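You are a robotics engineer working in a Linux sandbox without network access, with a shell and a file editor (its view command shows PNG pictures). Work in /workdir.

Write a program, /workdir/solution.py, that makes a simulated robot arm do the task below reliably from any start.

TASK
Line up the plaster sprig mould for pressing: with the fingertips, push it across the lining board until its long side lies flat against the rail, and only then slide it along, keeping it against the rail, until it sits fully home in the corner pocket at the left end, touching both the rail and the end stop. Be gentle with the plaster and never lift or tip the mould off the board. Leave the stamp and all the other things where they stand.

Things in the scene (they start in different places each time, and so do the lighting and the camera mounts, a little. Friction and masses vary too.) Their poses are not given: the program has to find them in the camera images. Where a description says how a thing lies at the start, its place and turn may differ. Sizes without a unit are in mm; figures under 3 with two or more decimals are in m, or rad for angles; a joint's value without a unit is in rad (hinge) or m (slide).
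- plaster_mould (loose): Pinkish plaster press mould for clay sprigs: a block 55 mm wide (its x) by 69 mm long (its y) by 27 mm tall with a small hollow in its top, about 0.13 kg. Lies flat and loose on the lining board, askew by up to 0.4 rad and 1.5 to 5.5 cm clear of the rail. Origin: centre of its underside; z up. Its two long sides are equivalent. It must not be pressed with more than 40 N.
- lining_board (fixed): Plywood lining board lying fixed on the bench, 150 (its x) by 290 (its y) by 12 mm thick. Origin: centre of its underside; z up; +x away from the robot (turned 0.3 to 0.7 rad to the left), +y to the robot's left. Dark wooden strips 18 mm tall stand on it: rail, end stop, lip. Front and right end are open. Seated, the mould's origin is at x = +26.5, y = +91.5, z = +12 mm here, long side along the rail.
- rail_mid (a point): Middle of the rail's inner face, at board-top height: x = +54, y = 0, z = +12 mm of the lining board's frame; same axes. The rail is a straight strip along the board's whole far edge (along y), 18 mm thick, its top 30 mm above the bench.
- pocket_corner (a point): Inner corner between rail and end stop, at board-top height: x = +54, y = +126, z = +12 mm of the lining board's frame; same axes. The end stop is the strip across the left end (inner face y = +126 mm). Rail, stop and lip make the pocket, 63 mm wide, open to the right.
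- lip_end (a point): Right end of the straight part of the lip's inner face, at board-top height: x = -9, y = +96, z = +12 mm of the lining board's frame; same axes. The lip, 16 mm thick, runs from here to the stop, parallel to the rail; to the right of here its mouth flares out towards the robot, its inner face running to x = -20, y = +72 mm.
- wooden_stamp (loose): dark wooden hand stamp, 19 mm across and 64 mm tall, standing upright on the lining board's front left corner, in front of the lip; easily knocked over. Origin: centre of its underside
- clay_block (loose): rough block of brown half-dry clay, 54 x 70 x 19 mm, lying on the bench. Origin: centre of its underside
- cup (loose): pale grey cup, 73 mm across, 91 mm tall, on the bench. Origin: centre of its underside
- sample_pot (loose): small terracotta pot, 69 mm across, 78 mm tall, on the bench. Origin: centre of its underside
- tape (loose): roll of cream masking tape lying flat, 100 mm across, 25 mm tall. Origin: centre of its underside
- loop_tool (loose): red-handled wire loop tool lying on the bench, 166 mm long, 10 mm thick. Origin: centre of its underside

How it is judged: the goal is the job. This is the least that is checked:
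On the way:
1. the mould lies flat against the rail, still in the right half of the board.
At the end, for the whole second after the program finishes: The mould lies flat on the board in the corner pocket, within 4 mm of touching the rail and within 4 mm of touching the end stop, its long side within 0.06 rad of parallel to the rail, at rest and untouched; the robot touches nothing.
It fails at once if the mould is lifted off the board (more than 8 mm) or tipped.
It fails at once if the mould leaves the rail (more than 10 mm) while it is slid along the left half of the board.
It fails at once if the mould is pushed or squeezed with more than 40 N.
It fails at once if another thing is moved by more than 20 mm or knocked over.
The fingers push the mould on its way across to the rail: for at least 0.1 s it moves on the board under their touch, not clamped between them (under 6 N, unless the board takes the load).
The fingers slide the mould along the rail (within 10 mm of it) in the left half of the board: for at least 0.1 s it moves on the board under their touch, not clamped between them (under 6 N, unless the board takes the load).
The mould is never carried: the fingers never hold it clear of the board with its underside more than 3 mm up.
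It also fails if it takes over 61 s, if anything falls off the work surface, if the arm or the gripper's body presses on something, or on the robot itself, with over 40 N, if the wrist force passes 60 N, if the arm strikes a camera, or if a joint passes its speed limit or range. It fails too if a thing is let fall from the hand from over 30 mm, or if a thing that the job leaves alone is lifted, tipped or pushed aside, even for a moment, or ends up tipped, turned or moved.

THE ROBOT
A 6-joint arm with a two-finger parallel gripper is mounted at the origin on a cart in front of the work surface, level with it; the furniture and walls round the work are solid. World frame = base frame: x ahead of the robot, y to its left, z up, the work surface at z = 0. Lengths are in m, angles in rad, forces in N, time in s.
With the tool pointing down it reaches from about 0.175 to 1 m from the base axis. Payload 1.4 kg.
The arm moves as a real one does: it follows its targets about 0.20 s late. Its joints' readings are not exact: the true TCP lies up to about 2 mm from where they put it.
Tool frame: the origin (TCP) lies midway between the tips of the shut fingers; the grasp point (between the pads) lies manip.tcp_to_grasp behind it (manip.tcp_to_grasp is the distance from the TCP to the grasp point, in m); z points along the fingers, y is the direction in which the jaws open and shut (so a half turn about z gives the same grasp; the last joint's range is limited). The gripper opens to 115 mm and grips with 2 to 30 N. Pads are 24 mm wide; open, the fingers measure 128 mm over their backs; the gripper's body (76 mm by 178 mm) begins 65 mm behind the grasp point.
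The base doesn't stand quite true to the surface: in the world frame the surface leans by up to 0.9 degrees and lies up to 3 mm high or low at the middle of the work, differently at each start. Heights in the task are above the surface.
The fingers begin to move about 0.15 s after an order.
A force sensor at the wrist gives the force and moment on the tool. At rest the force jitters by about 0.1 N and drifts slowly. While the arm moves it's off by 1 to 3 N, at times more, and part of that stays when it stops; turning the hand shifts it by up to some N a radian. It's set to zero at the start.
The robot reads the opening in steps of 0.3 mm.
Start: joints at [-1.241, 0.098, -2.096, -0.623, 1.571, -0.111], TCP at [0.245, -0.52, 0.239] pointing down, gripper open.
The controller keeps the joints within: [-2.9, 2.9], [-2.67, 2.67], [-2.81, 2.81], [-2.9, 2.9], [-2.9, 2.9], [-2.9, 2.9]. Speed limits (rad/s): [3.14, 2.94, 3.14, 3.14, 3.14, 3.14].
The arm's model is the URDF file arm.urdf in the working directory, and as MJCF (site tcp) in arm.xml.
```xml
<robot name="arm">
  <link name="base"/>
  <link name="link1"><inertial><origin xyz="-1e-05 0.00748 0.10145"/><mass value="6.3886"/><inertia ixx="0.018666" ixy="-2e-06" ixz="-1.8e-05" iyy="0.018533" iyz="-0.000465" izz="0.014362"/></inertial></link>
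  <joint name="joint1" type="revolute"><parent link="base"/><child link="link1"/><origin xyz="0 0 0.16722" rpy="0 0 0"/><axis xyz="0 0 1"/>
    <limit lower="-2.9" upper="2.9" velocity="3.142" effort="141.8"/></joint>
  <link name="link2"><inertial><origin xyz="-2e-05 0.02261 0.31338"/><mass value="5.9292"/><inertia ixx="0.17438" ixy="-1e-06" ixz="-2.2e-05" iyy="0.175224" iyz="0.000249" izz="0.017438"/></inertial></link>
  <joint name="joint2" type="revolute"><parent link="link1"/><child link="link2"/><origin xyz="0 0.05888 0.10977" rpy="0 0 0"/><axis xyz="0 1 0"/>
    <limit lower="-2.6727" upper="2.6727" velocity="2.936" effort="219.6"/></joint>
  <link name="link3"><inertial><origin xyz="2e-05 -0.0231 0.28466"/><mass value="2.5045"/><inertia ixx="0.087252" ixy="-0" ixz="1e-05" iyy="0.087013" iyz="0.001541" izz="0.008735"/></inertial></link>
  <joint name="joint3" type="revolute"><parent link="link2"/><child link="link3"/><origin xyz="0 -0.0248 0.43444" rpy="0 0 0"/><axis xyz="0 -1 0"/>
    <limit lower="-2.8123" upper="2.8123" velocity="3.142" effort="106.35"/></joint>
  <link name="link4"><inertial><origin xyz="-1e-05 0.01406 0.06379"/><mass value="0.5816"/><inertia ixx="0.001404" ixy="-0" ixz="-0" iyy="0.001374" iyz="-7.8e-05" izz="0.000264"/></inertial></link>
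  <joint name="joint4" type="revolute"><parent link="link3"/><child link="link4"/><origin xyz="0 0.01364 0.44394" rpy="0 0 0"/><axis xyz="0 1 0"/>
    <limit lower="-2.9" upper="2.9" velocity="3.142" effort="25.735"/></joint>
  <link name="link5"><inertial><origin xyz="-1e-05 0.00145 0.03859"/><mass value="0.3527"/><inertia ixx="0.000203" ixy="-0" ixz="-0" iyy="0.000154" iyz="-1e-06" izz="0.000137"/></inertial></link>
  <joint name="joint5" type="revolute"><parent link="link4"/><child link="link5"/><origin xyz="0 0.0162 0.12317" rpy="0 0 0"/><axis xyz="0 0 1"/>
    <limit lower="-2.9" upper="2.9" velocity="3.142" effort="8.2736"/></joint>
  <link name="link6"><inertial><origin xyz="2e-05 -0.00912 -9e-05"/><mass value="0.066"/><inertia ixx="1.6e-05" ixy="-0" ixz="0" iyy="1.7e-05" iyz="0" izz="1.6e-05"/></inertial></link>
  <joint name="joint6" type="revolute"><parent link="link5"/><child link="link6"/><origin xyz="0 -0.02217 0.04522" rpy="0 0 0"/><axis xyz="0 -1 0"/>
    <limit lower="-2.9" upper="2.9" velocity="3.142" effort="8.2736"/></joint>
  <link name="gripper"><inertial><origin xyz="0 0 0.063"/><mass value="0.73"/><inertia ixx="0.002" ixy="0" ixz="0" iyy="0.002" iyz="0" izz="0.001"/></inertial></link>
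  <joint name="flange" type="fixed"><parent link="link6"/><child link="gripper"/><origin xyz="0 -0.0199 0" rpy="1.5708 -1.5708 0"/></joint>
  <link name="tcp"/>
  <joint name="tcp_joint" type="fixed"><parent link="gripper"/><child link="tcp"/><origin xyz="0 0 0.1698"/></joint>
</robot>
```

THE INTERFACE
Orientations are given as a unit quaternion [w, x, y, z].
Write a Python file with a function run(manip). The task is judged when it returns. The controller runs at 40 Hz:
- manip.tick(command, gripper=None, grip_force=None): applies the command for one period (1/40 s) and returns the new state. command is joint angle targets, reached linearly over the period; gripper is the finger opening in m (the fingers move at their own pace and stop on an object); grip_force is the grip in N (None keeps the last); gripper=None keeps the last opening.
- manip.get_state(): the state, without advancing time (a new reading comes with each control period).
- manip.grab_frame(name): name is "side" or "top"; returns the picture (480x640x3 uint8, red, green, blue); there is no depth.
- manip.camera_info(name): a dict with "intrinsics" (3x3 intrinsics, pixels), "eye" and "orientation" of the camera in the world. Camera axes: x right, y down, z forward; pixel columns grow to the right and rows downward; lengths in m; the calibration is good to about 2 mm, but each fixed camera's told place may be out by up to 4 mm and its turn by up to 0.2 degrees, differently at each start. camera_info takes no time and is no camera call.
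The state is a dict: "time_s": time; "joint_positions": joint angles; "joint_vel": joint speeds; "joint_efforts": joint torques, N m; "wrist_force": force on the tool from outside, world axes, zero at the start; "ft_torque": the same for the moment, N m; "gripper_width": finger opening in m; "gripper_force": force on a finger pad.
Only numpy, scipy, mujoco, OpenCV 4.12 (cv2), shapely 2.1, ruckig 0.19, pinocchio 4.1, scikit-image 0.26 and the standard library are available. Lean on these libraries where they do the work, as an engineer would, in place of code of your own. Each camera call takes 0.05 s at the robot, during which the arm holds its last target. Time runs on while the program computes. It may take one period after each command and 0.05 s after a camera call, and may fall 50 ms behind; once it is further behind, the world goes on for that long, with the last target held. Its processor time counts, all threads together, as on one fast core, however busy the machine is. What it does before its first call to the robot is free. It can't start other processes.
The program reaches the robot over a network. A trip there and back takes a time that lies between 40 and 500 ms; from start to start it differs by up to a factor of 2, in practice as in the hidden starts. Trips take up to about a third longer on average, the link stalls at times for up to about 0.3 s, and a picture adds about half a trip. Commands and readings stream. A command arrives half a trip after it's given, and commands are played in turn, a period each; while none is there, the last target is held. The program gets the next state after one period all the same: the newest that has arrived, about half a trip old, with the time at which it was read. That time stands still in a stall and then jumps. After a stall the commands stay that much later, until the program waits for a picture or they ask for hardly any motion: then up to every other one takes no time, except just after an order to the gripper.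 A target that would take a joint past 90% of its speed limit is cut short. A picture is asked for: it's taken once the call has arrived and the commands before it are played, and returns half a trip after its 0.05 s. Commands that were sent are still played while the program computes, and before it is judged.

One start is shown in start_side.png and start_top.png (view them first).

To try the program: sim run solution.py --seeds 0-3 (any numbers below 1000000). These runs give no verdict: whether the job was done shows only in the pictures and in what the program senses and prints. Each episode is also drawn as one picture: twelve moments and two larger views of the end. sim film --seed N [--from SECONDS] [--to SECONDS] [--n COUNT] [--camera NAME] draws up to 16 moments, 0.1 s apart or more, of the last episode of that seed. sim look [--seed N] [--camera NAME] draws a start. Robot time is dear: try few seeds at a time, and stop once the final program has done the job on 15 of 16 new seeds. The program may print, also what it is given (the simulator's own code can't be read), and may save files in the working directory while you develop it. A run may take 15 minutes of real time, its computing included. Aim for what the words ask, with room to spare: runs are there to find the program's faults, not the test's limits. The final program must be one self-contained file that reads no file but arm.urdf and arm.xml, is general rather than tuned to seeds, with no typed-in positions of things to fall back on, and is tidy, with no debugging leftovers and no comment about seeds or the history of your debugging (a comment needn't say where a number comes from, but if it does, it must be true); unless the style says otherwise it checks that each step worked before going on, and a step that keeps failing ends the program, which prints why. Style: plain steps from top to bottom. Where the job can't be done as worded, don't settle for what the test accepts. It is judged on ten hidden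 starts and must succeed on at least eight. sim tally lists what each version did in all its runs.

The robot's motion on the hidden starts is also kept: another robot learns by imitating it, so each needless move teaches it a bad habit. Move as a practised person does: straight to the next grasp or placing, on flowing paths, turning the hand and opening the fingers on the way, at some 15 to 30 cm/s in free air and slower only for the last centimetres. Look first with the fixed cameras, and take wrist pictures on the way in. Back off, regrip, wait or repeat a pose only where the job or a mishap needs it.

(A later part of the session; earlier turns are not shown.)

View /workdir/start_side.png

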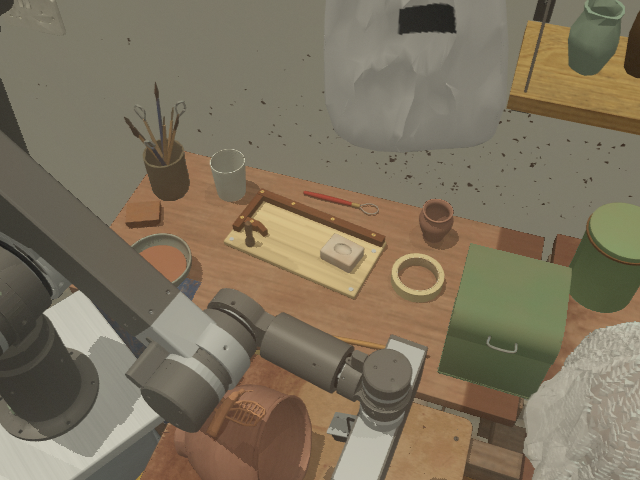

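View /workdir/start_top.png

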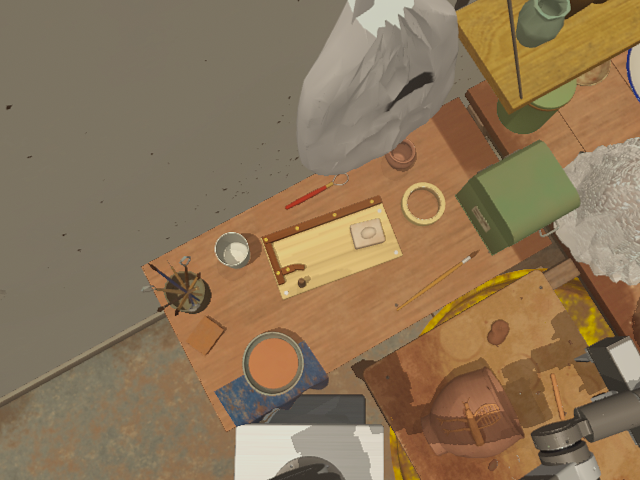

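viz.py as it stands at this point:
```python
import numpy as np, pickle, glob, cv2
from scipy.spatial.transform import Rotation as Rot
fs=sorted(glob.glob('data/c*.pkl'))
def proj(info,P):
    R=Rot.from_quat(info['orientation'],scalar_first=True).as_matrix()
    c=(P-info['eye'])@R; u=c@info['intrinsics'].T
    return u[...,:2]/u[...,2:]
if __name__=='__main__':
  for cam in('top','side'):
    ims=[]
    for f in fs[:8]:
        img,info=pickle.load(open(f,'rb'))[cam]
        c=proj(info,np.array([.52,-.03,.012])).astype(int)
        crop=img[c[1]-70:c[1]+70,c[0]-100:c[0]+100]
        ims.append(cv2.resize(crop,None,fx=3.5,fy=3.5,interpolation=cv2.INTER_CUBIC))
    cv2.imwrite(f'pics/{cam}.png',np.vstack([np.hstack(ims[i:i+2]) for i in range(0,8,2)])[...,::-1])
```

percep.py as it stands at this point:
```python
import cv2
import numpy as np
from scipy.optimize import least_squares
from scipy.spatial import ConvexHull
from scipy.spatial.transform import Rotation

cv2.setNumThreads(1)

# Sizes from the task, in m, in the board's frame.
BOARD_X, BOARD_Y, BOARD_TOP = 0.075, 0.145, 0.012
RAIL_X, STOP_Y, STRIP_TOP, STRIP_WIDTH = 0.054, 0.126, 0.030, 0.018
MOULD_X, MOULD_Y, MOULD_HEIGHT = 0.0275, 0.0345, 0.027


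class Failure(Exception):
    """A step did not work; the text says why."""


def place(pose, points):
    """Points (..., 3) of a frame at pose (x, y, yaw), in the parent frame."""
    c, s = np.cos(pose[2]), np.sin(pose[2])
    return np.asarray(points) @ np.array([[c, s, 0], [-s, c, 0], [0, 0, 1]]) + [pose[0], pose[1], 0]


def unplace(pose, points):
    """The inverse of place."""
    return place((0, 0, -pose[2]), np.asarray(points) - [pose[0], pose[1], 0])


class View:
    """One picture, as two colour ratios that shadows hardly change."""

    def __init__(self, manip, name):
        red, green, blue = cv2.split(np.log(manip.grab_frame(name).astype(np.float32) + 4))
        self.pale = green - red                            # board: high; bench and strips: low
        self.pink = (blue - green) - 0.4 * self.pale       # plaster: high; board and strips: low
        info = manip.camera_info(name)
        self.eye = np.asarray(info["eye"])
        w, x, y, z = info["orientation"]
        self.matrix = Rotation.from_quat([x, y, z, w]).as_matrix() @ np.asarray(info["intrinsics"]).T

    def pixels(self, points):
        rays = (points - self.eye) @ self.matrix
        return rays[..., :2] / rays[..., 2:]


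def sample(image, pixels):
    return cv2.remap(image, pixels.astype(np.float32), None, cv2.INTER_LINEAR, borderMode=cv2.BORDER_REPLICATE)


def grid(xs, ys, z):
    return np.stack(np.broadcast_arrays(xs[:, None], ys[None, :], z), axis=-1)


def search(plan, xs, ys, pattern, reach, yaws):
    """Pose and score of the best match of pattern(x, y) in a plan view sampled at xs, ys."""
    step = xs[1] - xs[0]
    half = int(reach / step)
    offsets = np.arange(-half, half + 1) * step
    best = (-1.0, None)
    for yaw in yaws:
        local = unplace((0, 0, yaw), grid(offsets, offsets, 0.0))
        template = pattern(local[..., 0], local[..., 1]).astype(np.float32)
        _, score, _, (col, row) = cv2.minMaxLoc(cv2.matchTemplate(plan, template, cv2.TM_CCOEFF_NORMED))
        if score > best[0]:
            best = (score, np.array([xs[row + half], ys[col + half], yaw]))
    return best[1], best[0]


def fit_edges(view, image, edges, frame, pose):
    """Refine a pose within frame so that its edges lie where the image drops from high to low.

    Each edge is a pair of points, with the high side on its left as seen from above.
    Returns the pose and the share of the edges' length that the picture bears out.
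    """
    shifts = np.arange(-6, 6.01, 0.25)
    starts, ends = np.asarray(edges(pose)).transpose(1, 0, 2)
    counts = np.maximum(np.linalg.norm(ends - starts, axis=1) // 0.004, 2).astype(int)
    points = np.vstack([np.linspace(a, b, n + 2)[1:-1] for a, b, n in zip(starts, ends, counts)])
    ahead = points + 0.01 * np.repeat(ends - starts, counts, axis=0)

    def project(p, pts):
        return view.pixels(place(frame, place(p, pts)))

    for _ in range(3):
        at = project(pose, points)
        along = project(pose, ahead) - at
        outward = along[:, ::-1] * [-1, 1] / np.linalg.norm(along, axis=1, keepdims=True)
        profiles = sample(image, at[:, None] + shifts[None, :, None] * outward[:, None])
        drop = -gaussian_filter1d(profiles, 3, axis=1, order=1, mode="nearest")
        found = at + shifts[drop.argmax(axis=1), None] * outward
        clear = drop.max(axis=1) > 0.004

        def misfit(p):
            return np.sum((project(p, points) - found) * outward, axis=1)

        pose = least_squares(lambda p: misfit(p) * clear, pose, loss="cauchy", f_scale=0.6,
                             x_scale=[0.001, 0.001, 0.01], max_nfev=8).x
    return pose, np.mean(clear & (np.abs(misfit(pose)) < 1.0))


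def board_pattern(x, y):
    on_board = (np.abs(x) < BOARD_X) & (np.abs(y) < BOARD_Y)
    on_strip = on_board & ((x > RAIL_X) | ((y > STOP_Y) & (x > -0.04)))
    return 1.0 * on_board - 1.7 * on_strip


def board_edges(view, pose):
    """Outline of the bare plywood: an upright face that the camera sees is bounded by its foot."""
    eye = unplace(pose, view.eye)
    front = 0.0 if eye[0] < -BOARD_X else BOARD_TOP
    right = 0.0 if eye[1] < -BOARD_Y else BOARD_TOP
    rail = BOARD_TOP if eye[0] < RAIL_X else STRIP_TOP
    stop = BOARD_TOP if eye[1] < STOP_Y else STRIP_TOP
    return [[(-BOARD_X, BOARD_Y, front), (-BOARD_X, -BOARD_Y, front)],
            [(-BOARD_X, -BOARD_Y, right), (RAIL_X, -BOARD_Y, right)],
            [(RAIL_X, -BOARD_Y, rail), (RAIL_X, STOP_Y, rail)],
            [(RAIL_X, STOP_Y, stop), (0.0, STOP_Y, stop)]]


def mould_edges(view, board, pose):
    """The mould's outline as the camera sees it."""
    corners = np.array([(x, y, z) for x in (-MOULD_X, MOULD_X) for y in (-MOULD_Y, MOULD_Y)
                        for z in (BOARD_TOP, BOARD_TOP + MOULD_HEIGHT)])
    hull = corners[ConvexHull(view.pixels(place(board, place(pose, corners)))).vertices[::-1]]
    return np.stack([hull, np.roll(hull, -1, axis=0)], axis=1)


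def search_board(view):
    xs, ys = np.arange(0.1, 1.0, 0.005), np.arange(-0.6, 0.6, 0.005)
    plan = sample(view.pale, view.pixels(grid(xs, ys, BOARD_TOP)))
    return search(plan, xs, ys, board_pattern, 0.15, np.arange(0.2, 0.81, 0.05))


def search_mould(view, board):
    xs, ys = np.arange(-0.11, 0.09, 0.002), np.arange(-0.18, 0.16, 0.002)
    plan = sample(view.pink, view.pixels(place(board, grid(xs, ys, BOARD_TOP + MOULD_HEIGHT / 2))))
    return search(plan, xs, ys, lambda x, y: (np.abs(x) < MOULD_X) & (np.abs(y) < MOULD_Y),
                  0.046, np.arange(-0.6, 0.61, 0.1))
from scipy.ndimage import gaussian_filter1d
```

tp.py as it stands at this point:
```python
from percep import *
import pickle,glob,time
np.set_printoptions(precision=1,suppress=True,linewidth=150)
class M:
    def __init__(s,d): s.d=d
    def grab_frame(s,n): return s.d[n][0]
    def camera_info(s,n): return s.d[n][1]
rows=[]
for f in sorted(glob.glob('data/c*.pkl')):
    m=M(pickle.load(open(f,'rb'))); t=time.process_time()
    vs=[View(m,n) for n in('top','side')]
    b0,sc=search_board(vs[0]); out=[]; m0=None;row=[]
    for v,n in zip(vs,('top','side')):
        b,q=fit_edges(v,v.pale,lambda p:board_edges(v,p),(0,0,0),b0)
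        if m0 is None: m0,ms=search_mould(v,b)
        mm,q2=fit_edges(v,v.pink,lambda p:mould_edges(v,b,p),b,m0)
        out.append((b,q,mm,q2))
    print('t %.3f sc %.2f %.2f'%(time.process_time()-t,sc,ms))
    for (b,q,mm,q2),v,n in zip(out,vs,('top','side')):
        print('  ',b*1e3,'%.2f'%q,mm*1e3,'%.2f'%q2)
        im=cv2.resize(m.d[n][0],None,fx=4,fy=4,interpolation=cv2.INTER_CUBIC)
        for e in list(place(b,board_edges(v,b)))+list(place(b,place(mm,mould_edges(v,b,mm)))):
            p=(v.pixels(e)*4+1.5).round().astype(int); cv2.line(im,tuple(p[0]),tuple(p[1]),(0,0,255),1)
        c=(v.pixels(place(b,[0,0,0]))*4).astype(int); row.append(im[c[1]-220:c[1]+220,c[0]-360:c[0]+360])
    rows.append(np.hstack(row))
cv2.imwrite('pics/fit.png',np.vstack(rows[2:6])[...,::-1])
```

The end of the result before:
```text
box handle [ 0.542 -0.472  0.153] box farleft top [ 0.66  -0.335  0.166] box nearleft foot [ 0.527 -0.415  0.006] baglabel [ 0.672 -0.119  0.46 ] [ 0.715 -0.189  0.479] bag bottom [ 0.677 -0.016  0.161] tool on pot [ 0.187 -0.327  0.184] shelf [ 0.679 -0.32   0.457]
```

```bash
cd /workdir; python3 - <<'E'
s=open('percep.py').read()
s=s.replace("from scipy.ndimage import gaussian_filter1d\n","")
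s=s.replace("import cv2\nimport numpy as np\n","import cv2\nimport mujoco\nimport numpy as np\nfrom scipy.ndimage import gaussian_filter1d\n")
s=s.replace("""        def misfit(p):
            return np.sum((project(p, points) - found) * outward, axis=1)

        pose = least_squares(lambda p: misfit(p) * clear, pose, loss="cauchy", f_scale=0.6,
                             x_scale=[0.001, 0.001, 0.01], max_nfev=8).x
    return pose, np.mean(clear & (np.abs(misfit(pose)) < 1.0))""","""        def misfit(p):  # p[3] lets the whole outline shrink or swell by some pixels
            return np.sum((project(p, points) - found) * outward, axis=1) - p[3]

        fit = least_squares(lambda p: misfit(p) * clear, [*pose, 0.0], loss="cauchy", f_scale=0.6,
                            x_scale=[0.001, 0.001, 0.01, 0.5], max_nfev=8).x
        pose = fit[:3]
    return pose, np.mean(clear & (np.abs(misfit(fit)) < 1.0))""")
open('percep.py','w').write(s)
E
sed -i 's/pose = fit\[:3\]/pose = fit[:3]; globals()["LAST"]=fit[3]/' percep.py; sed -i "s/out.append((b,q,mm,q2))/out.append((b,q,mm,q2)); import percep; print('   inset',round(percep.LAST,2),end='')/" tp.py; python3 tp.py; sed -i 's/; globals()\["LAST"\]=fit\[3\]//' percep.py;  sed -i "s/; import percep; print('   inset.*//" tp.py
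```

```text
   inset 0.57   inset 0.98t 0.053 sc 0.74 0.96
   [504.1 -65.9 533.9] 1.00 [ -26.1  -71.9 -276.9] 1.00
   [504.  -66.5 535.2] 0.95 [ -27.2  -72.1 -270.4] 1.00
   inset 0.49   inset 0.9t 0.051 sc 0.84 0.96
   [503.1  -5.4 677.9] 1.00 [-19.6 -72.7 -70.3] 0.97
   [508.2 -13.3 673.3] 0.94 [-20.6 -71.9 -75.7] 1.00
   inset 0.51   inset 0.87t 0.048 sc 0.71 0.94
   [543.1 -44.6 334.2] 1.00 [ -12.3  -56.  -360.8] 1.00
   [542.9 -39.3 332.1] 0.99 [ -12.9  -56.4 -359.8] 1.00
   inset 0.43   inset 0.84t 0.044 sc 0.78 0.96
   [504.7 -57.6 303.1] 1.00 [ -5.8 -46.  186.7] 1.00
   [499.6 -54.8 299.5] 1.00 [ -6.6 -46.3 186.9] 1.00
   inset 0.64   inset 0.93t 0.045 sc 0.80 0.94
   [523.9 -37.5 495.6] 1.00 [ -1.6 -76.9  23.4] 0.99
   [527.2 -37.9 498.3] 0.99 [ -1.7 -76.7  21.4] 1.00
   inset 0.48   inset 1.03t 0.043 sc 0.77 0.95
   [482.5  51.7 410.9] 1.00 [ -27.6  -75.1 -355.1] 0.97
   [486.4  54.6 408.2] 0.92 [ -31.5  -75.  -368.8] 1.00
   inset 0.45   inset 0.92t 0.045 sc 0.78 0.96
   [497.  -28.9 450.6] 0.99 [  -0.7  -61.3 -140. ] 1.00
   [501.6 -22.5 444.1] 0.99 [  -1.7  -61.3 -137.4] 0.97
   inset 0.56   inset 1.06t 0.046 sc 0.77 0.97
   [492.2 -48.5 487. ] 1.00 [ -3.5 -61.5  -7. ] 1.00
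   [488.7 -44.9 478.7] 0.68 [ -4.1 -62.8  14.4] 1.00
```

```bash
cd /workdir; cat > motion.py <<'E'


def look(manip, name):
    """The board's pose in the world and the mould's pose on the board, as one camera sees them."""
    view = View(manip, name)
    board, _ = search_board(view)
    board, board_seen = fit_edges(view, view.pale, lambda p: board_edges(view, p), (0, 0, 0), board)
    mould, _ = search_mould(view, board)
    mould, mould_seen = fit_edges(view, view.pink, lambda p: mould_edges(view, board, p), board, mould)
    print(name, (board*1e3).round(1), round(board_seen,2), (mould*1e3).round(1), round(mould_seen,2))
    return board, mould

PERIOD = 1 / 40

class Hand:
    """The downward-pointing hand. Its pose is (x, y, z, yaw, opening) in the board's frame."""

    def __init__(self, manip, board):
        self.manip, self.board = manip, board
        self.model = mujoco.MjModel.from_xml_path("arm.xml")
        self.data = mujoco.MjData(self.model)
        self.state = manip.get_state()
        self.joints = np.array(self.state["joint_positions"])
        self.target = self.pose()

    def forward(self, joints):
        self.data.qpos[:] = joints
        mujoco.mj_kinematics(self.model, self.data)
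        mujoco.mj_comPos(self.model, self.data)
        return self.data.site_xpos[0], self.data.site_xmat[0].reshape(3, 3)

    def pose(self):
        position, axes = self.forward(self.state["joint_positions"])
        yaw = np.arctan2(axes[1, 0], axes[0, 0]) - self.board[2]
        return np.array([*unplace(self.board, position), yaw, self.state["gripper_width"]])

    def force(self):
        return place((0, 0, -self.board[2]), self.state["wrist_force"])

    def command(self, pose):
        goal = place(self.board, pose[:3])
        goal_axes = Rotation.from_euler("xz", [np.pi, pose[3] + self.board[2]]).as_matrix()
        jacobian = np.zeros((6, 6))
        for _ in range(3):
            position, axes = self.forward(self.joints)
            mujoco.mj_jacSite(self.model, self.data, jacobian[:3], jacobian[3:], 0)
            error = np.r_[goal - position, Rotation.from_matrix(goal_axes @ axes.T).as_rotvec()]
            self.joints = self.joints + np.linalg.solve(jacobian, error)
        self.target = pose
        self.state = self.manip.tick(self.joints, gripper=float(pose[4]))
        LOG.append(np.r_[self.state['time_s'], pose, self.pose(), self.force(), self.state['gripper_force']])

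    def path(self, legs, blend=0.3):
        poses = np.array([self.target] + [p for p, _ in legs])
        lengths = np.linalg.norm(np.diff(poses[:, :3], axis=0), axis=1)
        times = np.r_[0, np.cumsum(lengths / [v for _, v in legs])]
        window = np.hanning(int(blend / PERIOD) + 2)[1:-1]
        ticks = np.arange(-blend + PERIOD, times[-1] + blend + PERIOD, PERIOD)
        return np.stack([np.convolve(np.interp(ticks, times, c), window / window.sum(), "valid") for c in poses.T], axis=1)

    def move(self, legs):
        for p in self.path(legs): self.command(p)

    def push(self, legs, axis, zone):
        loads = []
        for p in self.path(legs):
            self.command(p)
            load = -self.force()[axis]
            if self.pose()[axis] < zone: loads.append(load)
            elif load - np.median(loads[-10:]) > 6:
                print('contact', self.state['time_s'], self.pose()*1e3, p*1e3, self.force())
                for _ in range(20): self.command(p)
                print('  held', self.pose()*1e3, self.force())
                return self.pose()
        raise Failure('no contact')

LOG=[]
def run(manip):
    import pickle,time
    try: main(manip)
    finally: np.save('data/log.npy',np.array(LOG))

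def shot(manip,tag):
    import pickle
    pickle.dump({n:(manip.grab_frame(n),manip.camera_info(n)) for n in('top','side')},open(f'data/s_{tag}.pkl','wb'))

def main(manip):
    (b1,m1),(b2,m2)=look(manip,'top'),look(manip,'side')
    board=(b1+b2)/2; mould=(m1+m2)/2
    hand=Hand(manip,board)
    Z=BOARD_TOP+0.011; W=0.030
    def behind(gap,z): return np.array([*place(mould,[-MOULD_X-0.012-gap,0,z]),mould[2],W])
    s=hand.target; g=behind(0.016,Z)
    c1=s+0.6*(g-s); c1[2]=s[2]; c2=g.copy(); c2[2]=0.16; c1[4]=W
    t=np.linspace(0,1,30)[1:,None]
    curve=(1-t)**3*s+3*t*(1-t)**2*c1+3*t*t*(1-t)*c2+t**3*g
    legs=[(p,np.interp(p[2],[Z,0.09],[0.08,0.25])) for p in curve]
    xr=RAIL_X-2*MOULD_X-0.012; y=mould[1]
    legs+=[(behind(0,Z),0.05),([xr-0.010,y,Z,0,W],0.05),([xr+0.012,y,Z,0,W],0.006)]
    c=hand.push(legs,0,xr-0.009)
    shot(manip,'a')
    x0=c[0]+0.012; ye=y-MOULD_Y-0.0065
    ys=STOP_Y-2*MOULD_Y-0.0065
    legs=[([c[0]-0.008,y,Z,0,W],0.05),([c[0]-0.008,ye-0.014,Z,0,0],0.08),([x0+0.018,ye-0.014,Z,-0.05,0],0.08),([x0+0.018,ye,Z,-0.05,0],0.04),
      ([x0+0.030,ys-0.010,Z,-0.05,0],0.07),([x0+0.032,ys+0.012,Z,-0.05,0],0.006)]
    c=hand.push(legs,1,ys-0.009)
    shot(manip,'b')
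    hand.move([(c+[0,-0.015,0,0,0],0.08),(c+[-0.03,-0.10,0.07,0,0],0.2)])
    for _ in range(8): hand.command(hand.target)
    shot(manip,'c')
    look(manip,'top');look(manip,'side')
E
cat percep.py motion.py > exp.py; sim run exp.py --seeds 0
cat > plot.py <<'E'
import numpy as np,sys
np.set_printoptions(precision=1,suppress=True,linewidth=170)
L=np.load(sys.argv[1] if len(sys.argv)>1 else 'data/log.npy')
for i,r in enumerate(L[::4]): print('%.2f'%r[0],r[1:6]*1e3,r[6:11]*1e3,r[11:])
E
python3 plot.py
```

```text
seed 0: ran (15.46 s)
  peaks (forces smoothed over 0.04 s; joint_speed as a share of its limit): {'wrist_N': 21.83, 'joint_speed': 0.22}
  printed:
    top [504.7 -57.6 303.1] 1.0 [ -5.8 -46.  186.7] 1.0
    side [499.6 -54.7 299.2] 1.0 [ -6.6 -46.3 189. ] 1.0
    contact 5.3917 [-1.40191269e+01 -4.62127101e+01  2.29222808e+01 -1.28442208e-03
      2.99730000e+01] [-12.26176771 -46.16135418  23.           0.          30.        ] [-12.87135462  -0.1552599    6.86522408]
      held [-13.98303533 -46.23855396  22.8702925   -0.51285718  29.973     ] [-20.93320813   1.72145458  15.40727818]
    contact 11.5833 [ 28.71343561  48.25932869  23.19480289 -50.84704143   0.582     ] [ 28.96014889  50.87502644  23.         -50.           0.        ] [-8.10174658 -7.89410929 -0.5439769 ]
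      held [ 28.70941048  48.31969823  23.42853374 -52.11259975   0.582     ] [ -8.82938418 -11.49471882  -0.41320837]
    top [ 697.6 -442.9  522. ] 0.45 [22.  22.5 22.1] 0.38
    side [ 816.5 -393.2  781.8] 0.11 [  44.9  -41.6 -472.6] 0.39
seed 0 drawn, picture: /workdir/pics/film_9_0.png
1 run
0.24 [ -382.9  -366.7   238.5 -1431.2   115.2] [ -382.8  -366.7   238.5 -1431.1   115.2] [-0. -0.  0.  0.]
0.34 [ -382.   -365.9   238.4 -1426.7   114.8] [ -382.9  -366.7   238.4 -1431.2   115.2] [-0.1  0.   0.   0. ]
0.43 [ -373.   -357.2   238.3 -1381.4   111. ] [ -382.8  -366.7   238.5 -1431.1   115.2] [-0.1 -0.1 -0.1  0. ]
0.54 [ -355.9  -340.7   237.8 -1295.5   103.8] [ -381.2  -365.6   238.9 -1419.8   114.9] [-1.  -0.5 -0.6  0. ]
0.64 [ -337.9  -323.4   236.8 -1205.1    96.5] [ -373.4  -358.3   238.4 -1379.6   112. ] [-0.8  0.4  0.2  0. ]
0.74 [ -319.9  -306.1   235.3 -1114.7    89.6] [ -359.6  -344.6   237.6 -1312.8   105.9] [-2.3  0.  -0.2  0. ]
0.84 [ -302.   -288.8   233.3 -1024.5    83. ] [ -343.1  -328.8   237.1 -1232.2    98.6] [-1.4 -0.2 -0.1  0. ]
0.93 [-284.  -271.6  230.6 -934.6   76.7] [ -327.1  -313.6   236.4 -1153.     92.2] [-1.7  0.2 -1.   0. ]
1.03 [-266.2 -254.4  227.3 -844.9   70.8] [ -309.3  -296.6   234.7 -1064.4    85.6] [-1.5  1.   0.6  0. ]
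1.14 [-248.4 -237.3  223.3 -755.6   65.3] [-289.9 -278.1  232.1 -967.6   78.6] [-1.9  0.9  0.1  0. ]
1.23 [-230.8 -220.3  218.4 -666.8   60.1] [-273.6 -262.4  229.3 -885.5   73. ] [-2.5  0.8 -0.2  0. ]
1.34 [-213.2 -203.4  212.8 -578.7   55.3] [-254.3 -243.9  225.2 -788.8   66.6] [-3.4  1.  -1.   0. ]
1.44 [-195.9 -186.7  206.1 -491.5   50.9] [-236.6 -226.9  220.7 -699.8   61.4] [-3.4 -0.4 -0.1  0. ]
1.54 [-178.8 -170.2  198.4 -405.4   46.8] [-219.1 -210.1  215.4 -611.6   56.5] [-3.9  1.1 -0.1  0. ]
1.64 [-161.9 -154.   189.5 -320.9   43.2] [-201.7 -193.4  209.4 -524.2   52.1] [-3.6  0.1  1.3  0. ]
1.73 [-145.5 -138.2  179.2 -238.5   40. ] [-185.8 -178.4  203.4 -444.9   48.3] [-3.6  0.4  0.   0. ]
1.84 [-129.7 -123.   167.4 -158.9   37.3] [-167.4 -160.9  194.4 -352.9   44.2] [-4.7 -0.2 -0.2  0. ]
1.94 [-114.6 -108.4  153.8  -83.1   35. ] [-150.9 -145.1  184.6 -269.9   40.7] [-4.2 -0.7 -0.2  0. ]
2.04 [-100.6  -94.9  138.2  -12.6   33.1] [-134.9 -129.8  173.3 -189.6   38.1] [-4.6 -0.6 -0.2  0. ]
2.13 [-88.  -82.8 120.5  50.6  31.8] [-120.7 -116.4  161.6 -119.2   35.8] [-5.8 -0.5  0.5  0. ]
2.24 [-77.4 -72.6 100.7 104.   30.8] [-105.1 -101.6  145.6  -41.3   33.8] [-5.6 -1.6  0.3  0. ]
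2.34 [-69.6 -65.1  80.6 143.   30.3] [-92.  -89.3 128.7  23.5  32. ] [-5.4 -0.8 -0.1  0. ]
2.43 [-65.  -60.6  63.2 166.4  30.1] [-81.7 -79.4 111.4  74.7  31.1] [-5.6 -1.3 -0.6  0. ]
2.54 [-62.6 -58.3  49.  178.6  30. ] [-72.7 -70.   90.  121.5  30.6] [-7.1 -1.4 -0.   0. ]
2.64 [-61.4 -57.2  37.9 184.5  30. ] [-67.8 -63.5  71.3 150.8  30.3] [-6.1 -1.8 -0.4  0. ]
2.74 [-60.9 -56.7  29.2 186.8  30. ] [-64.7 -59.7  55.7 168.8  30. ] [-5.9 -1.2 -1.   0. ]
2.84 [-59.  -56.2  24.  187.7  30. ] [-62.7 -57.7  43.5 178.9  30. ] [-6.5 -2.1 -0.2  0. ]
2.94 [-54.6 -55.4  23.  187.8  30. ] [-61.6 -56.6  33.9 183.9  30. ] [-5.8 -1.8 -0.2  0. ]
3.03 [-49.7 -54.4  23.  187.6  30. ] [-59.9 -55.9  27.9 186.4  30. ] [-6.3 -2.3 -0.   0. ]
3.14 [-44.9 -53.3  23.  178.   30. ] [-55.8 -55.4  25.  187.2  30. ] [-6.7 -2.3 -0.3  0. ]
3.24 [-40.1 -51.9  23.  145.7  30. ] [-50.6 -55.2  24.8 185.4  30. ] [-6.4 -2.3  0.1  0. ]
3.34 [-35.3 -50.3  23.  105.3  30. ] [-45.6 -54.3  24.8 173.6  30. ] [-6.6 -2.3 -0.3  0. ]
3.44 [-30.6 -48.7  23.   64.9  30. ] [-41.1 -52.8  24.3 148.6  30. ] [-7.4 -1.9  1.   0.4]
3.53 [-26.  -47.2  23.   25.9  30. ] [-36.9 -51.3  24.1 118.3  30. ] [-6.8 -1.7  0.1  0.4]
3.64 [-23.1 -46.3  23.    3.1  30. ] [-31.7 -49.7  24.2  78.1  30. ] [-7.3 -1.6 -0.2  0.4]
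3.74 [-22.2 -46.2  23.    0.   30. ] [-27.3 -48.3  24.2  43.9  30. ] [-7.  -1.4  0.1  0.3]
3.83 [-21.6 -46.2  23.    0.   30. ] [-24.3 -47.4  24.2  22.4  30. ] [-6.6 -1.6  0.9  0.4]
3.94 [-21.  -46.2  23.    0.   30. ] [-22.6 -46.7  23.8   9.1  30. ] [-7.  -1.1  0.4  0.4]
4.04 [-20.4 -46.2  23.    0.   30. ] [-22.  -46.4  23.4   3.6  30. ] [-6.9 -1.1  0.8  0.4]
4.13 [-19.8 -46.2  23.    0.   30. ] [-21.4 -46.3  23.2   1.4  30. ] [-6.9 -1.5  0.8  0.4]
4.23 [-19.2 -46.2  23.    0.   30. ] [-20.7 -46.3  23.1   0.4  30. ] [-6.8 -1.3  0.8  0.4]
4.34 [-18.6 -46.2  23.    0.   30. ] [-20.  -46.3  23.1   0.   30. ] [-7.  -1.3  0.5  0.4]
4.44 [-18.  -46.2  23.    0.   30. ] [-19.4 -46.2  23.1  -0.1  30. ] [-6.9 -1.3  0.6  0.4]
4.54 [-17.4 -46.2  23.    0.   30. ] [-18.8 -46.2  23.   -0.1  30. ] [-6.9 -1.3  0.8  0.4]
4.64 [-16.8 -46.2  23.    0.   30. ] [-18.2 -46.2  23.   -0.1  30. ] [-6.9 -1.4  0.8  0.4]
4.74 [-16.2 -46.2  23.    0.   30. ] [-17.6 -46.2  23.   -0.   30. ] [-7.1 -1.3  1.   0.4]
4.83 [-15.6 -46.2  23.    0.   30. ] [-17.  -46.2  23.   -0.   30. ] [-7.  -1.3  0.8  0.4]
4.94 [-15.  -46.2  23.    0.   30. ] [-16.4 -46.2  23.    0.   30. ] [-6.8 -1.2  0.7  0.4]
5.03 [-14.4 -46.2  23.    0.   30. ] [-15.8 -46.2  23.   -0.   30. ] [-7.  -1.3  0.6  0.4]
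5.14 [-13.8 -46.2  23.    0.   30. ] [-15.2 -46.2  23.   -0.   30. ] [-7.2 -1.4  0.5  0.4]
5.24 [-13.2 -46.2  23.    0.   30. ] [-14.6 -46.2  23.    0.   30. ] [-7.1 -1.5  0.9  0.4]
5.34 [-12.6 -46.2  23.    0.   30. ] [-14.  -46.2  23.    0.   30. ] [-9.6 -1.3  2.8  1.7]
5.44 [-12.3 -46.2  23.    0.   30. ] [-14.  -46.2  22.9  -0.1  30. ] [-14.5   0.    8.6   4.2]
5.53 [-12.3 -46.2  23.    0.   30. ] [-14.  -46.2  22.9  -0.2  30. ] [-18.2   1.   12.5   6.1]
5.64 [-12.3 -46.2  23.    0.   30. ] [-14.  -46.2  22.9  -0.4  30. ] [-19.7   1.2  13.8   6.8]
5.73 [-12.3 -46.2  23.    0.   30. ] [-14.  -46.2  22.9  -0.5  30. ] [-20.5   1.5  15.1   7.2]
5.84 [-12.3 -46.2  23.    0.   30. ] [-14.  -46.2  22.9  -0.5  30. ] [-20.7   1.6  15.3   7.4]
6.17 [-12.3 -46.2  23.    0.   30. ] [-14.  -46.2  22.9  -0.6  30. ] [-21.    1.7  15.5   7.5]
6.28 [-12.8 -46.2  23.    0.   30. ] [-14.  -46.2  22.9  -0.5  30. ] [-21.1   1.8  15.5   7.5]
6.38 [-16.1 -46.2  23.    0.   30. ] [-14.  -46.2  22.9  -0.6  30. ] [-21.    1.8  15.5   7.5]
6.48 [-20.3 -47.3  23.    0.   29.4] [-14.  -46.2  22.9  -0.3  30. ] [-14.8  -0.9   9.2   4.4]
6.58 [-21.9 -52.7  23.    0.   26.4] [-14.9 -45.9  22.6   1.   30. ] [-6.  -1.2 -0.1  0. ]
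6.68 [-22.  -60.6  23.    0.   22.1] [-18.4 -47.   22.1   1.7  29.7] [-5.6 -1.   0.   0. ]
6.78 [-22.  -68.6  23.    0.   17.8] [-21.  -51.1  22.2   1.3  27.1] [-6.6 -1.  -0.4  0. ]
6.88 [-22.  -76.6  23.    0.   13.4] [-21.5 -57.5  23.2   0.6  23.6] [-5.8 -1.   0.5  0. ]
6.98 [-22.  -84.6  23.    0.    9. ] [-21.2 -66.5  23.9  -0.1  18.9] [-5.9 -1.1  0.1  0. ]
7.08 [-22.  -92.6  23.   -0.    4.7] [-21.4 -74.4  23.6  -0.3  14.6] [-5.8 -1.1  0.1  0. ]
7.18 [-20.5 -99.1  23.   -2.    1.1] [-21.7 -82.1  23.1  -0.3  10.2] [-6.  -0.8  0.1  0. ]
7.28 [ -14.5 -101.1   23.    -9.9    0. ] [-21.8 -89.1  23.   -0.9   6.1] [-6.1 -1.4 -0.4  0. ]
7.38 [  -6.5 -101.2   23.   -20.3    0. ] [-20.  -95.9  22.9  -4.3   2. ] [-6.1 -1.4  0.   0. ]
7.48 [   1.5 -101.2   23.   -30.8    0. ] [-15.5 -99.5  23.  -10.9   0.6] [-6.1 -1.2 -0.1  0. ]
7.58 [   9.4 -101.1   23.   -41.2    0. ] [  -9.4 -101.    23.   -18.8    0.6] [-5.8 -1.1 -0.6  0. ]
7.68 [ 14.9 -99.9  23.  -48.5   0. ] [  -1.1 -101.3   23.   -28.3    0.6] [-6.5 -1.   0.   0. ]
7.78 [ 16.  -96.4  23.  -50.    0. ] [   6.5 -101.1   23.   -36.9    0.6] [-5.4 -0.8 -0.3  0. ]
7.88 [ 16.  -92.4  23.  -50.    0. ] [ 12.2 -99.9  23.1 -43.3   0.6] [-5.5 -1.1  0.4  0. ]
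7.97 [ 16.1 -88.1  23.  -50.    0. ] [ 14.5 -97.3  22.9 -46.7   0.6] [-6.2 -1.2 -0.1  0. ]
8.07 [ 16.5 -82.3  23.  -50.    0. ] [ 15.3 -93.6  22.3 -48.6   0.6] [-5.5 -0.8 -0.2  0. ]
8.18 [ 17.1 -75.4  23.  -50.    0. ] [ 15.5 -88.8  22.  -49.7   0.6] [-5.9 -1.1 -0.   0. ]
8.28 [ 17.8 -68.5  23.  -50.    0. ] [ 15.9 -83.6  22.4 -50.3   0.6] [-6.1 -1.7 -0.3  0.2]
8.38 [ 18.4 -61.5  23.  -50.    0. ] [ 16.6 -78.   22.7 -50.3   0.6] [-6.7 -2.2 -0.3  0.3]
8.48 [ 19.1 -54.5  23.  -50.    0. ] [ 17.4 -70.7  22.9 -50.1   0.6] [-6.5 -2.1  0.2  0.3]
8.58 [ 19.7 -47.6  23.  -50.    0. ] [ 18.1 -63.8  23.  -50.    0.6] [-6.5 -1.9 -0.5  0.3]
8.68 [ 20.4 -40.6  23.  -50.    0. ] [ 18.8 -56.9  23.  -50.    0.6] [-6.6 -2.1 -0.4  0.4]
8.78 [ 21.  -33.6  23.  -50.    0. ] [ 19.5 -50.   23.  -49.9   0.6] [-5.8 -2.1  0.1  0.4]
8.88 [ 21.7 -26.7  23.  -50.    0. ] [ 20.2 -43.   23.  -49.9   0.6] [-6.6 -1.7 -0.3  0.4]
8.97 [ 22.4 -19.7  23.  -50.    0. ] [ 20.8 -36.6  23.  -50.    0.6] [-6.6 -2.5  0.5  0.3]
9.08 [ 23.  -12.7  23.  -50.    0. ] [ 21.5 -29.   23.  -50.    0.6] [-7.2 -2.1  0.3  0.4]
9.18 [ 23.7  -5.8  23.  -50.    0. ] [ 22.1 -22.7  23.  -50.    0.6] [-6.5 -1.9  0.1  0.4]
9.28 [ 24.3   1.2  23.  -50.    0. ] [ 22.8 -15.1  23.  -50.    0.6] [-6.4 -2.1  0.1  0.3]
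9.38 [ 25.    8.2  23.  -50.    0. ] [ 23.5  -8.2  23.  -50.    0.6] [-6.5 -1.9  0.   0.3]
9.48 [ 25.6  15.2  23.  -50.    0. ] [ 24.2  -1.2  23.  -50.    0.6] [-6.4 -2.1  0.1  0.4]
9.57 [ 26.3  22.1  23.  -50.    0. ] [ 24.8   5.2  23.  -50.    0.6] [-6.4 -1.9 -0.   0.4]
9.68 [ 26.9  29.1  23.  -50.    0. ] [ 25.5  12.8  23.  -50.    0.6] [-6.3 -2.2  0.1  0.3]
9.78 [ 27.6  35.9  23.  -50.    0. ] [ 26.1  19.7  23.  -50.    0.6] [-6.6 -2.  -0.   0.3]
9.88 [ 28.   40.2  23.  -50.    0. ] [ 26.8  26.7  23.  -50.    0.6] [-6.8 -2.  -0.   0.3]
9.98 [ 28.1  41.3  23.  -50.    0. ] [ 27.3  33.1  23.  -49.6   0.6] [-6.9 -1.4 -0.3  0.3]
10.08 [ 28.1  41.9  23.  -50.    0. ] [ 27.7  37.7  23.  -49.2   0.6] [-6.2 -1.3 -0.   0.3]
10.18 [ 28.2  42.5  23.  -50.    0. ] [ 28.   40.   23.  -49.5   0.6] [-6.2 -1.6 -0.1  0.3]
10.28 [ 28.3  43.1  23.  -50.    0. ] [ 28.1  41.2  23.  -50.    0.6] [-6.5 -2.1 -0.1  0.4]
10.38 [ 28.3  43.7  23.  -50.    0. ] [ 28.2  41.9  23.  -50.3   0.6] [-6.6 -2.   0.1  0.4]
10.48 [ 28.4  44.3  23.  -50.    0. ] [ 28.2  42.6  23.  -50.4   0.6] [-6.4 -1.9  0.1  0.4]
10.58 [ 28.4  44.9  23.  -50.    0. ] [ 28.3  43.3  23.  -50.3   0.6] [-6.6 -1.9  0.2  0.4]
10.68 [ 28.5  45.5  23.  -50.    0. ] [ 28.3  44.   23.  -50.2   0.6] [-6.4 -2.   0.3  0.4]
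10.78 [ 28.5  46.1  23.  -50.    0. ] [ 28.4  44.6  23.  -50.1   0.6] [-6.8 -1.9  0.2  0.4]
10.88 [ 28.6  46.7  23.  -50.    0. ] [ 28.5  45.3  23.  -50.1   0.6] [-6.6 -1.8  0.4  0.4]
10.98 [ 28.6  47.3  23.  -50.    0. ] [ 28.5  45.9  23.  -50.    0.6] [-6.4 -1.9 -0.   0.4]
11.07 [ 28.7  47.9  23.  -50.    0. ] [ 28.6  46.4  23.  -50.    0.6] [-6.6 -1.8 -0.2  0.4]
11.18 [ 28.7  48.5  23.  -50.    0. ] [ 28.6  47.1  23.  -50.    0.6] [-6.7 -1.8 -0.3  0.4]
11.28 [ 28.8  49.1  23.  -50.    0. ] [ 28.7  47.7  23.  -50.    0.6] [-7.  -1.8 -0.2  0.4]
11.38 [ 28.9  49.7  23.  -50.    0. ] [ 28.7  48.1  23.  -50.    0.6] [-7.2 -3.3 -0.4  1.1]
11.48 [ 28.9  50.3  23.  -50.    0. ] [ 28.7  48.2  23.1 -50.4   0.6] [-7.6 -5.7 -0.8  2.3]
11.58 [ 29.   50.9  23.  -50.    0. ] [ 28.7  48.3  23.2 -50.8   0.6] [-8.1 -7.9 -0.5  3.4]
11.68 [ 29.   50.9  23.  -50.    0. ] [ 28.7  48.3  23.3 -51.2   0.6] [-8.6 -9.7 -0.3  4.2]
11.78 [ 29.   50.9  23.  -50.    0. ] [ 28.7  48.3  23.4 -51.6   0.6] [ -8.8 -11.   -0.3   4.9]
11.88 [ 29.   50.9  23.  -50.    0. ] [ 28.7  48.3  23.4 -51.9   0.6] [ -8.9 -11.4  -0.4   5.1]
11.98 [ 29.   50.9  23.  -50.    0. ] [ 28.7  48.3  23.4 -52.1   0.6] [ -8.8 -11.5  -0.3   5.2]
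12.07 [ 29.   50.9  23.  -50.    0. ] [ 28.7  48.3  23.4 -52.1   0.6] [ -8.8 -11.5  -0.4   5.2]
12.42 [ 29.   50.7  23.  -50.    0. ] [ 28.7  48.3  23.4 -52.1   0.6] [ -8.9 -11.6  -0.5   5.2]
12.53 [ 28.9  48.   23.1 -50.4   0.1] [ 28.7  48.3  23.4 -52.2   0.6] [ -8.8 -11.6  -0.5   5.2]
12.62 [ 28.8  40.8  23.3 -51.2   0.3] [ 28.7  48.3  23.4 -51.8   0.6] [ -8.5 -10.5  -0.4   4.7]
12.72 [ 27.4  31.1  26.5 -51.9   0.5] [ 28.7  48.1  23.3 -50.3   0.6] [-6.8 -1.9 -0.5  0.5]
12.82 [ 23.2  17.6  36.4 -52.1   0.6] [ 28.4  43.4  23.6 -48.7   0.6] [-5.7 -0.8 -0.2  0. ]
12.93 [ 17.9   2.7  48.6 -52.1   0.6] [ 26.8  34.4  25.9 -49.1   0.6] [-5.6 -1.2 -0.8  0. ]
13.03 [ 12.6 -12.2  60.9 -52.1   0.6] [ 23.4  21.9  33.4 -50.4   0.6] [-5.8 -1.6 -0.4  0. ]
13.12 [  7.4 -27.1  73.2 -52.1   0.6] [ 19.4   7.3  45.3 -51.8   0.6] [-6.1 -1.   0.5  0. ]
13.22 [  2.3 -41.5  85.1 -52.1   0.6] [ 14.9  -7.7  58.  -52.7   0.6] [-6.  -1.2 -0.1  0. ]
13.32 [ -0.8 -50.3  92.3 -52.1   0.6] [ 10.3 -21.3  69.3 -53.    0.6] [-5.9 -1.3 -0.   0. ]
13.43 [ -1.3 -51.7  93.4 -52.1   0.6] [  5.2 -36.4  81.9 -54.    0.6] [-5.5 -0.8  0.6  0. ]
13.52 [ -1.3 -51.7  93.4 -52.1   0.6] [  2.5 -45.4  89.9 -54.7   0.6] [-6.1 -0.7  0.4  0. ]
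13.62 [ -1.3 -51.7  93.4 -52.1   0.6] [  0.4 -49.8  92.9 -53.8   0.6] [-6.  -1.5 -0.2  0. ]
```

View /workdir/pics/film_9_0.png

```bash
cd /workdir; python3 - <<'E'
from viz import *
rows=[]
for t in 'abc':
    d=pickle.load(open(f'data/s_{t}.pkl','rb')); row=[]
    for n in('top','side'):
        img,info=d[n];c=proj(info,np.array([.51,-.05,.03])).astype(int)
        row.append(cv2.resize(img[c[1]-75:c[1]+65,c[0]-100:c[0]+100],None,fx=4,fy=4,interpolation=cv2.INTER_CUBIC))
    rows.append(np.hstack(row))
cv2.imwrite('pics/shots.png',np.vstack(rows)[...,::-1])
E
```

View /workdir/pics/shots.png

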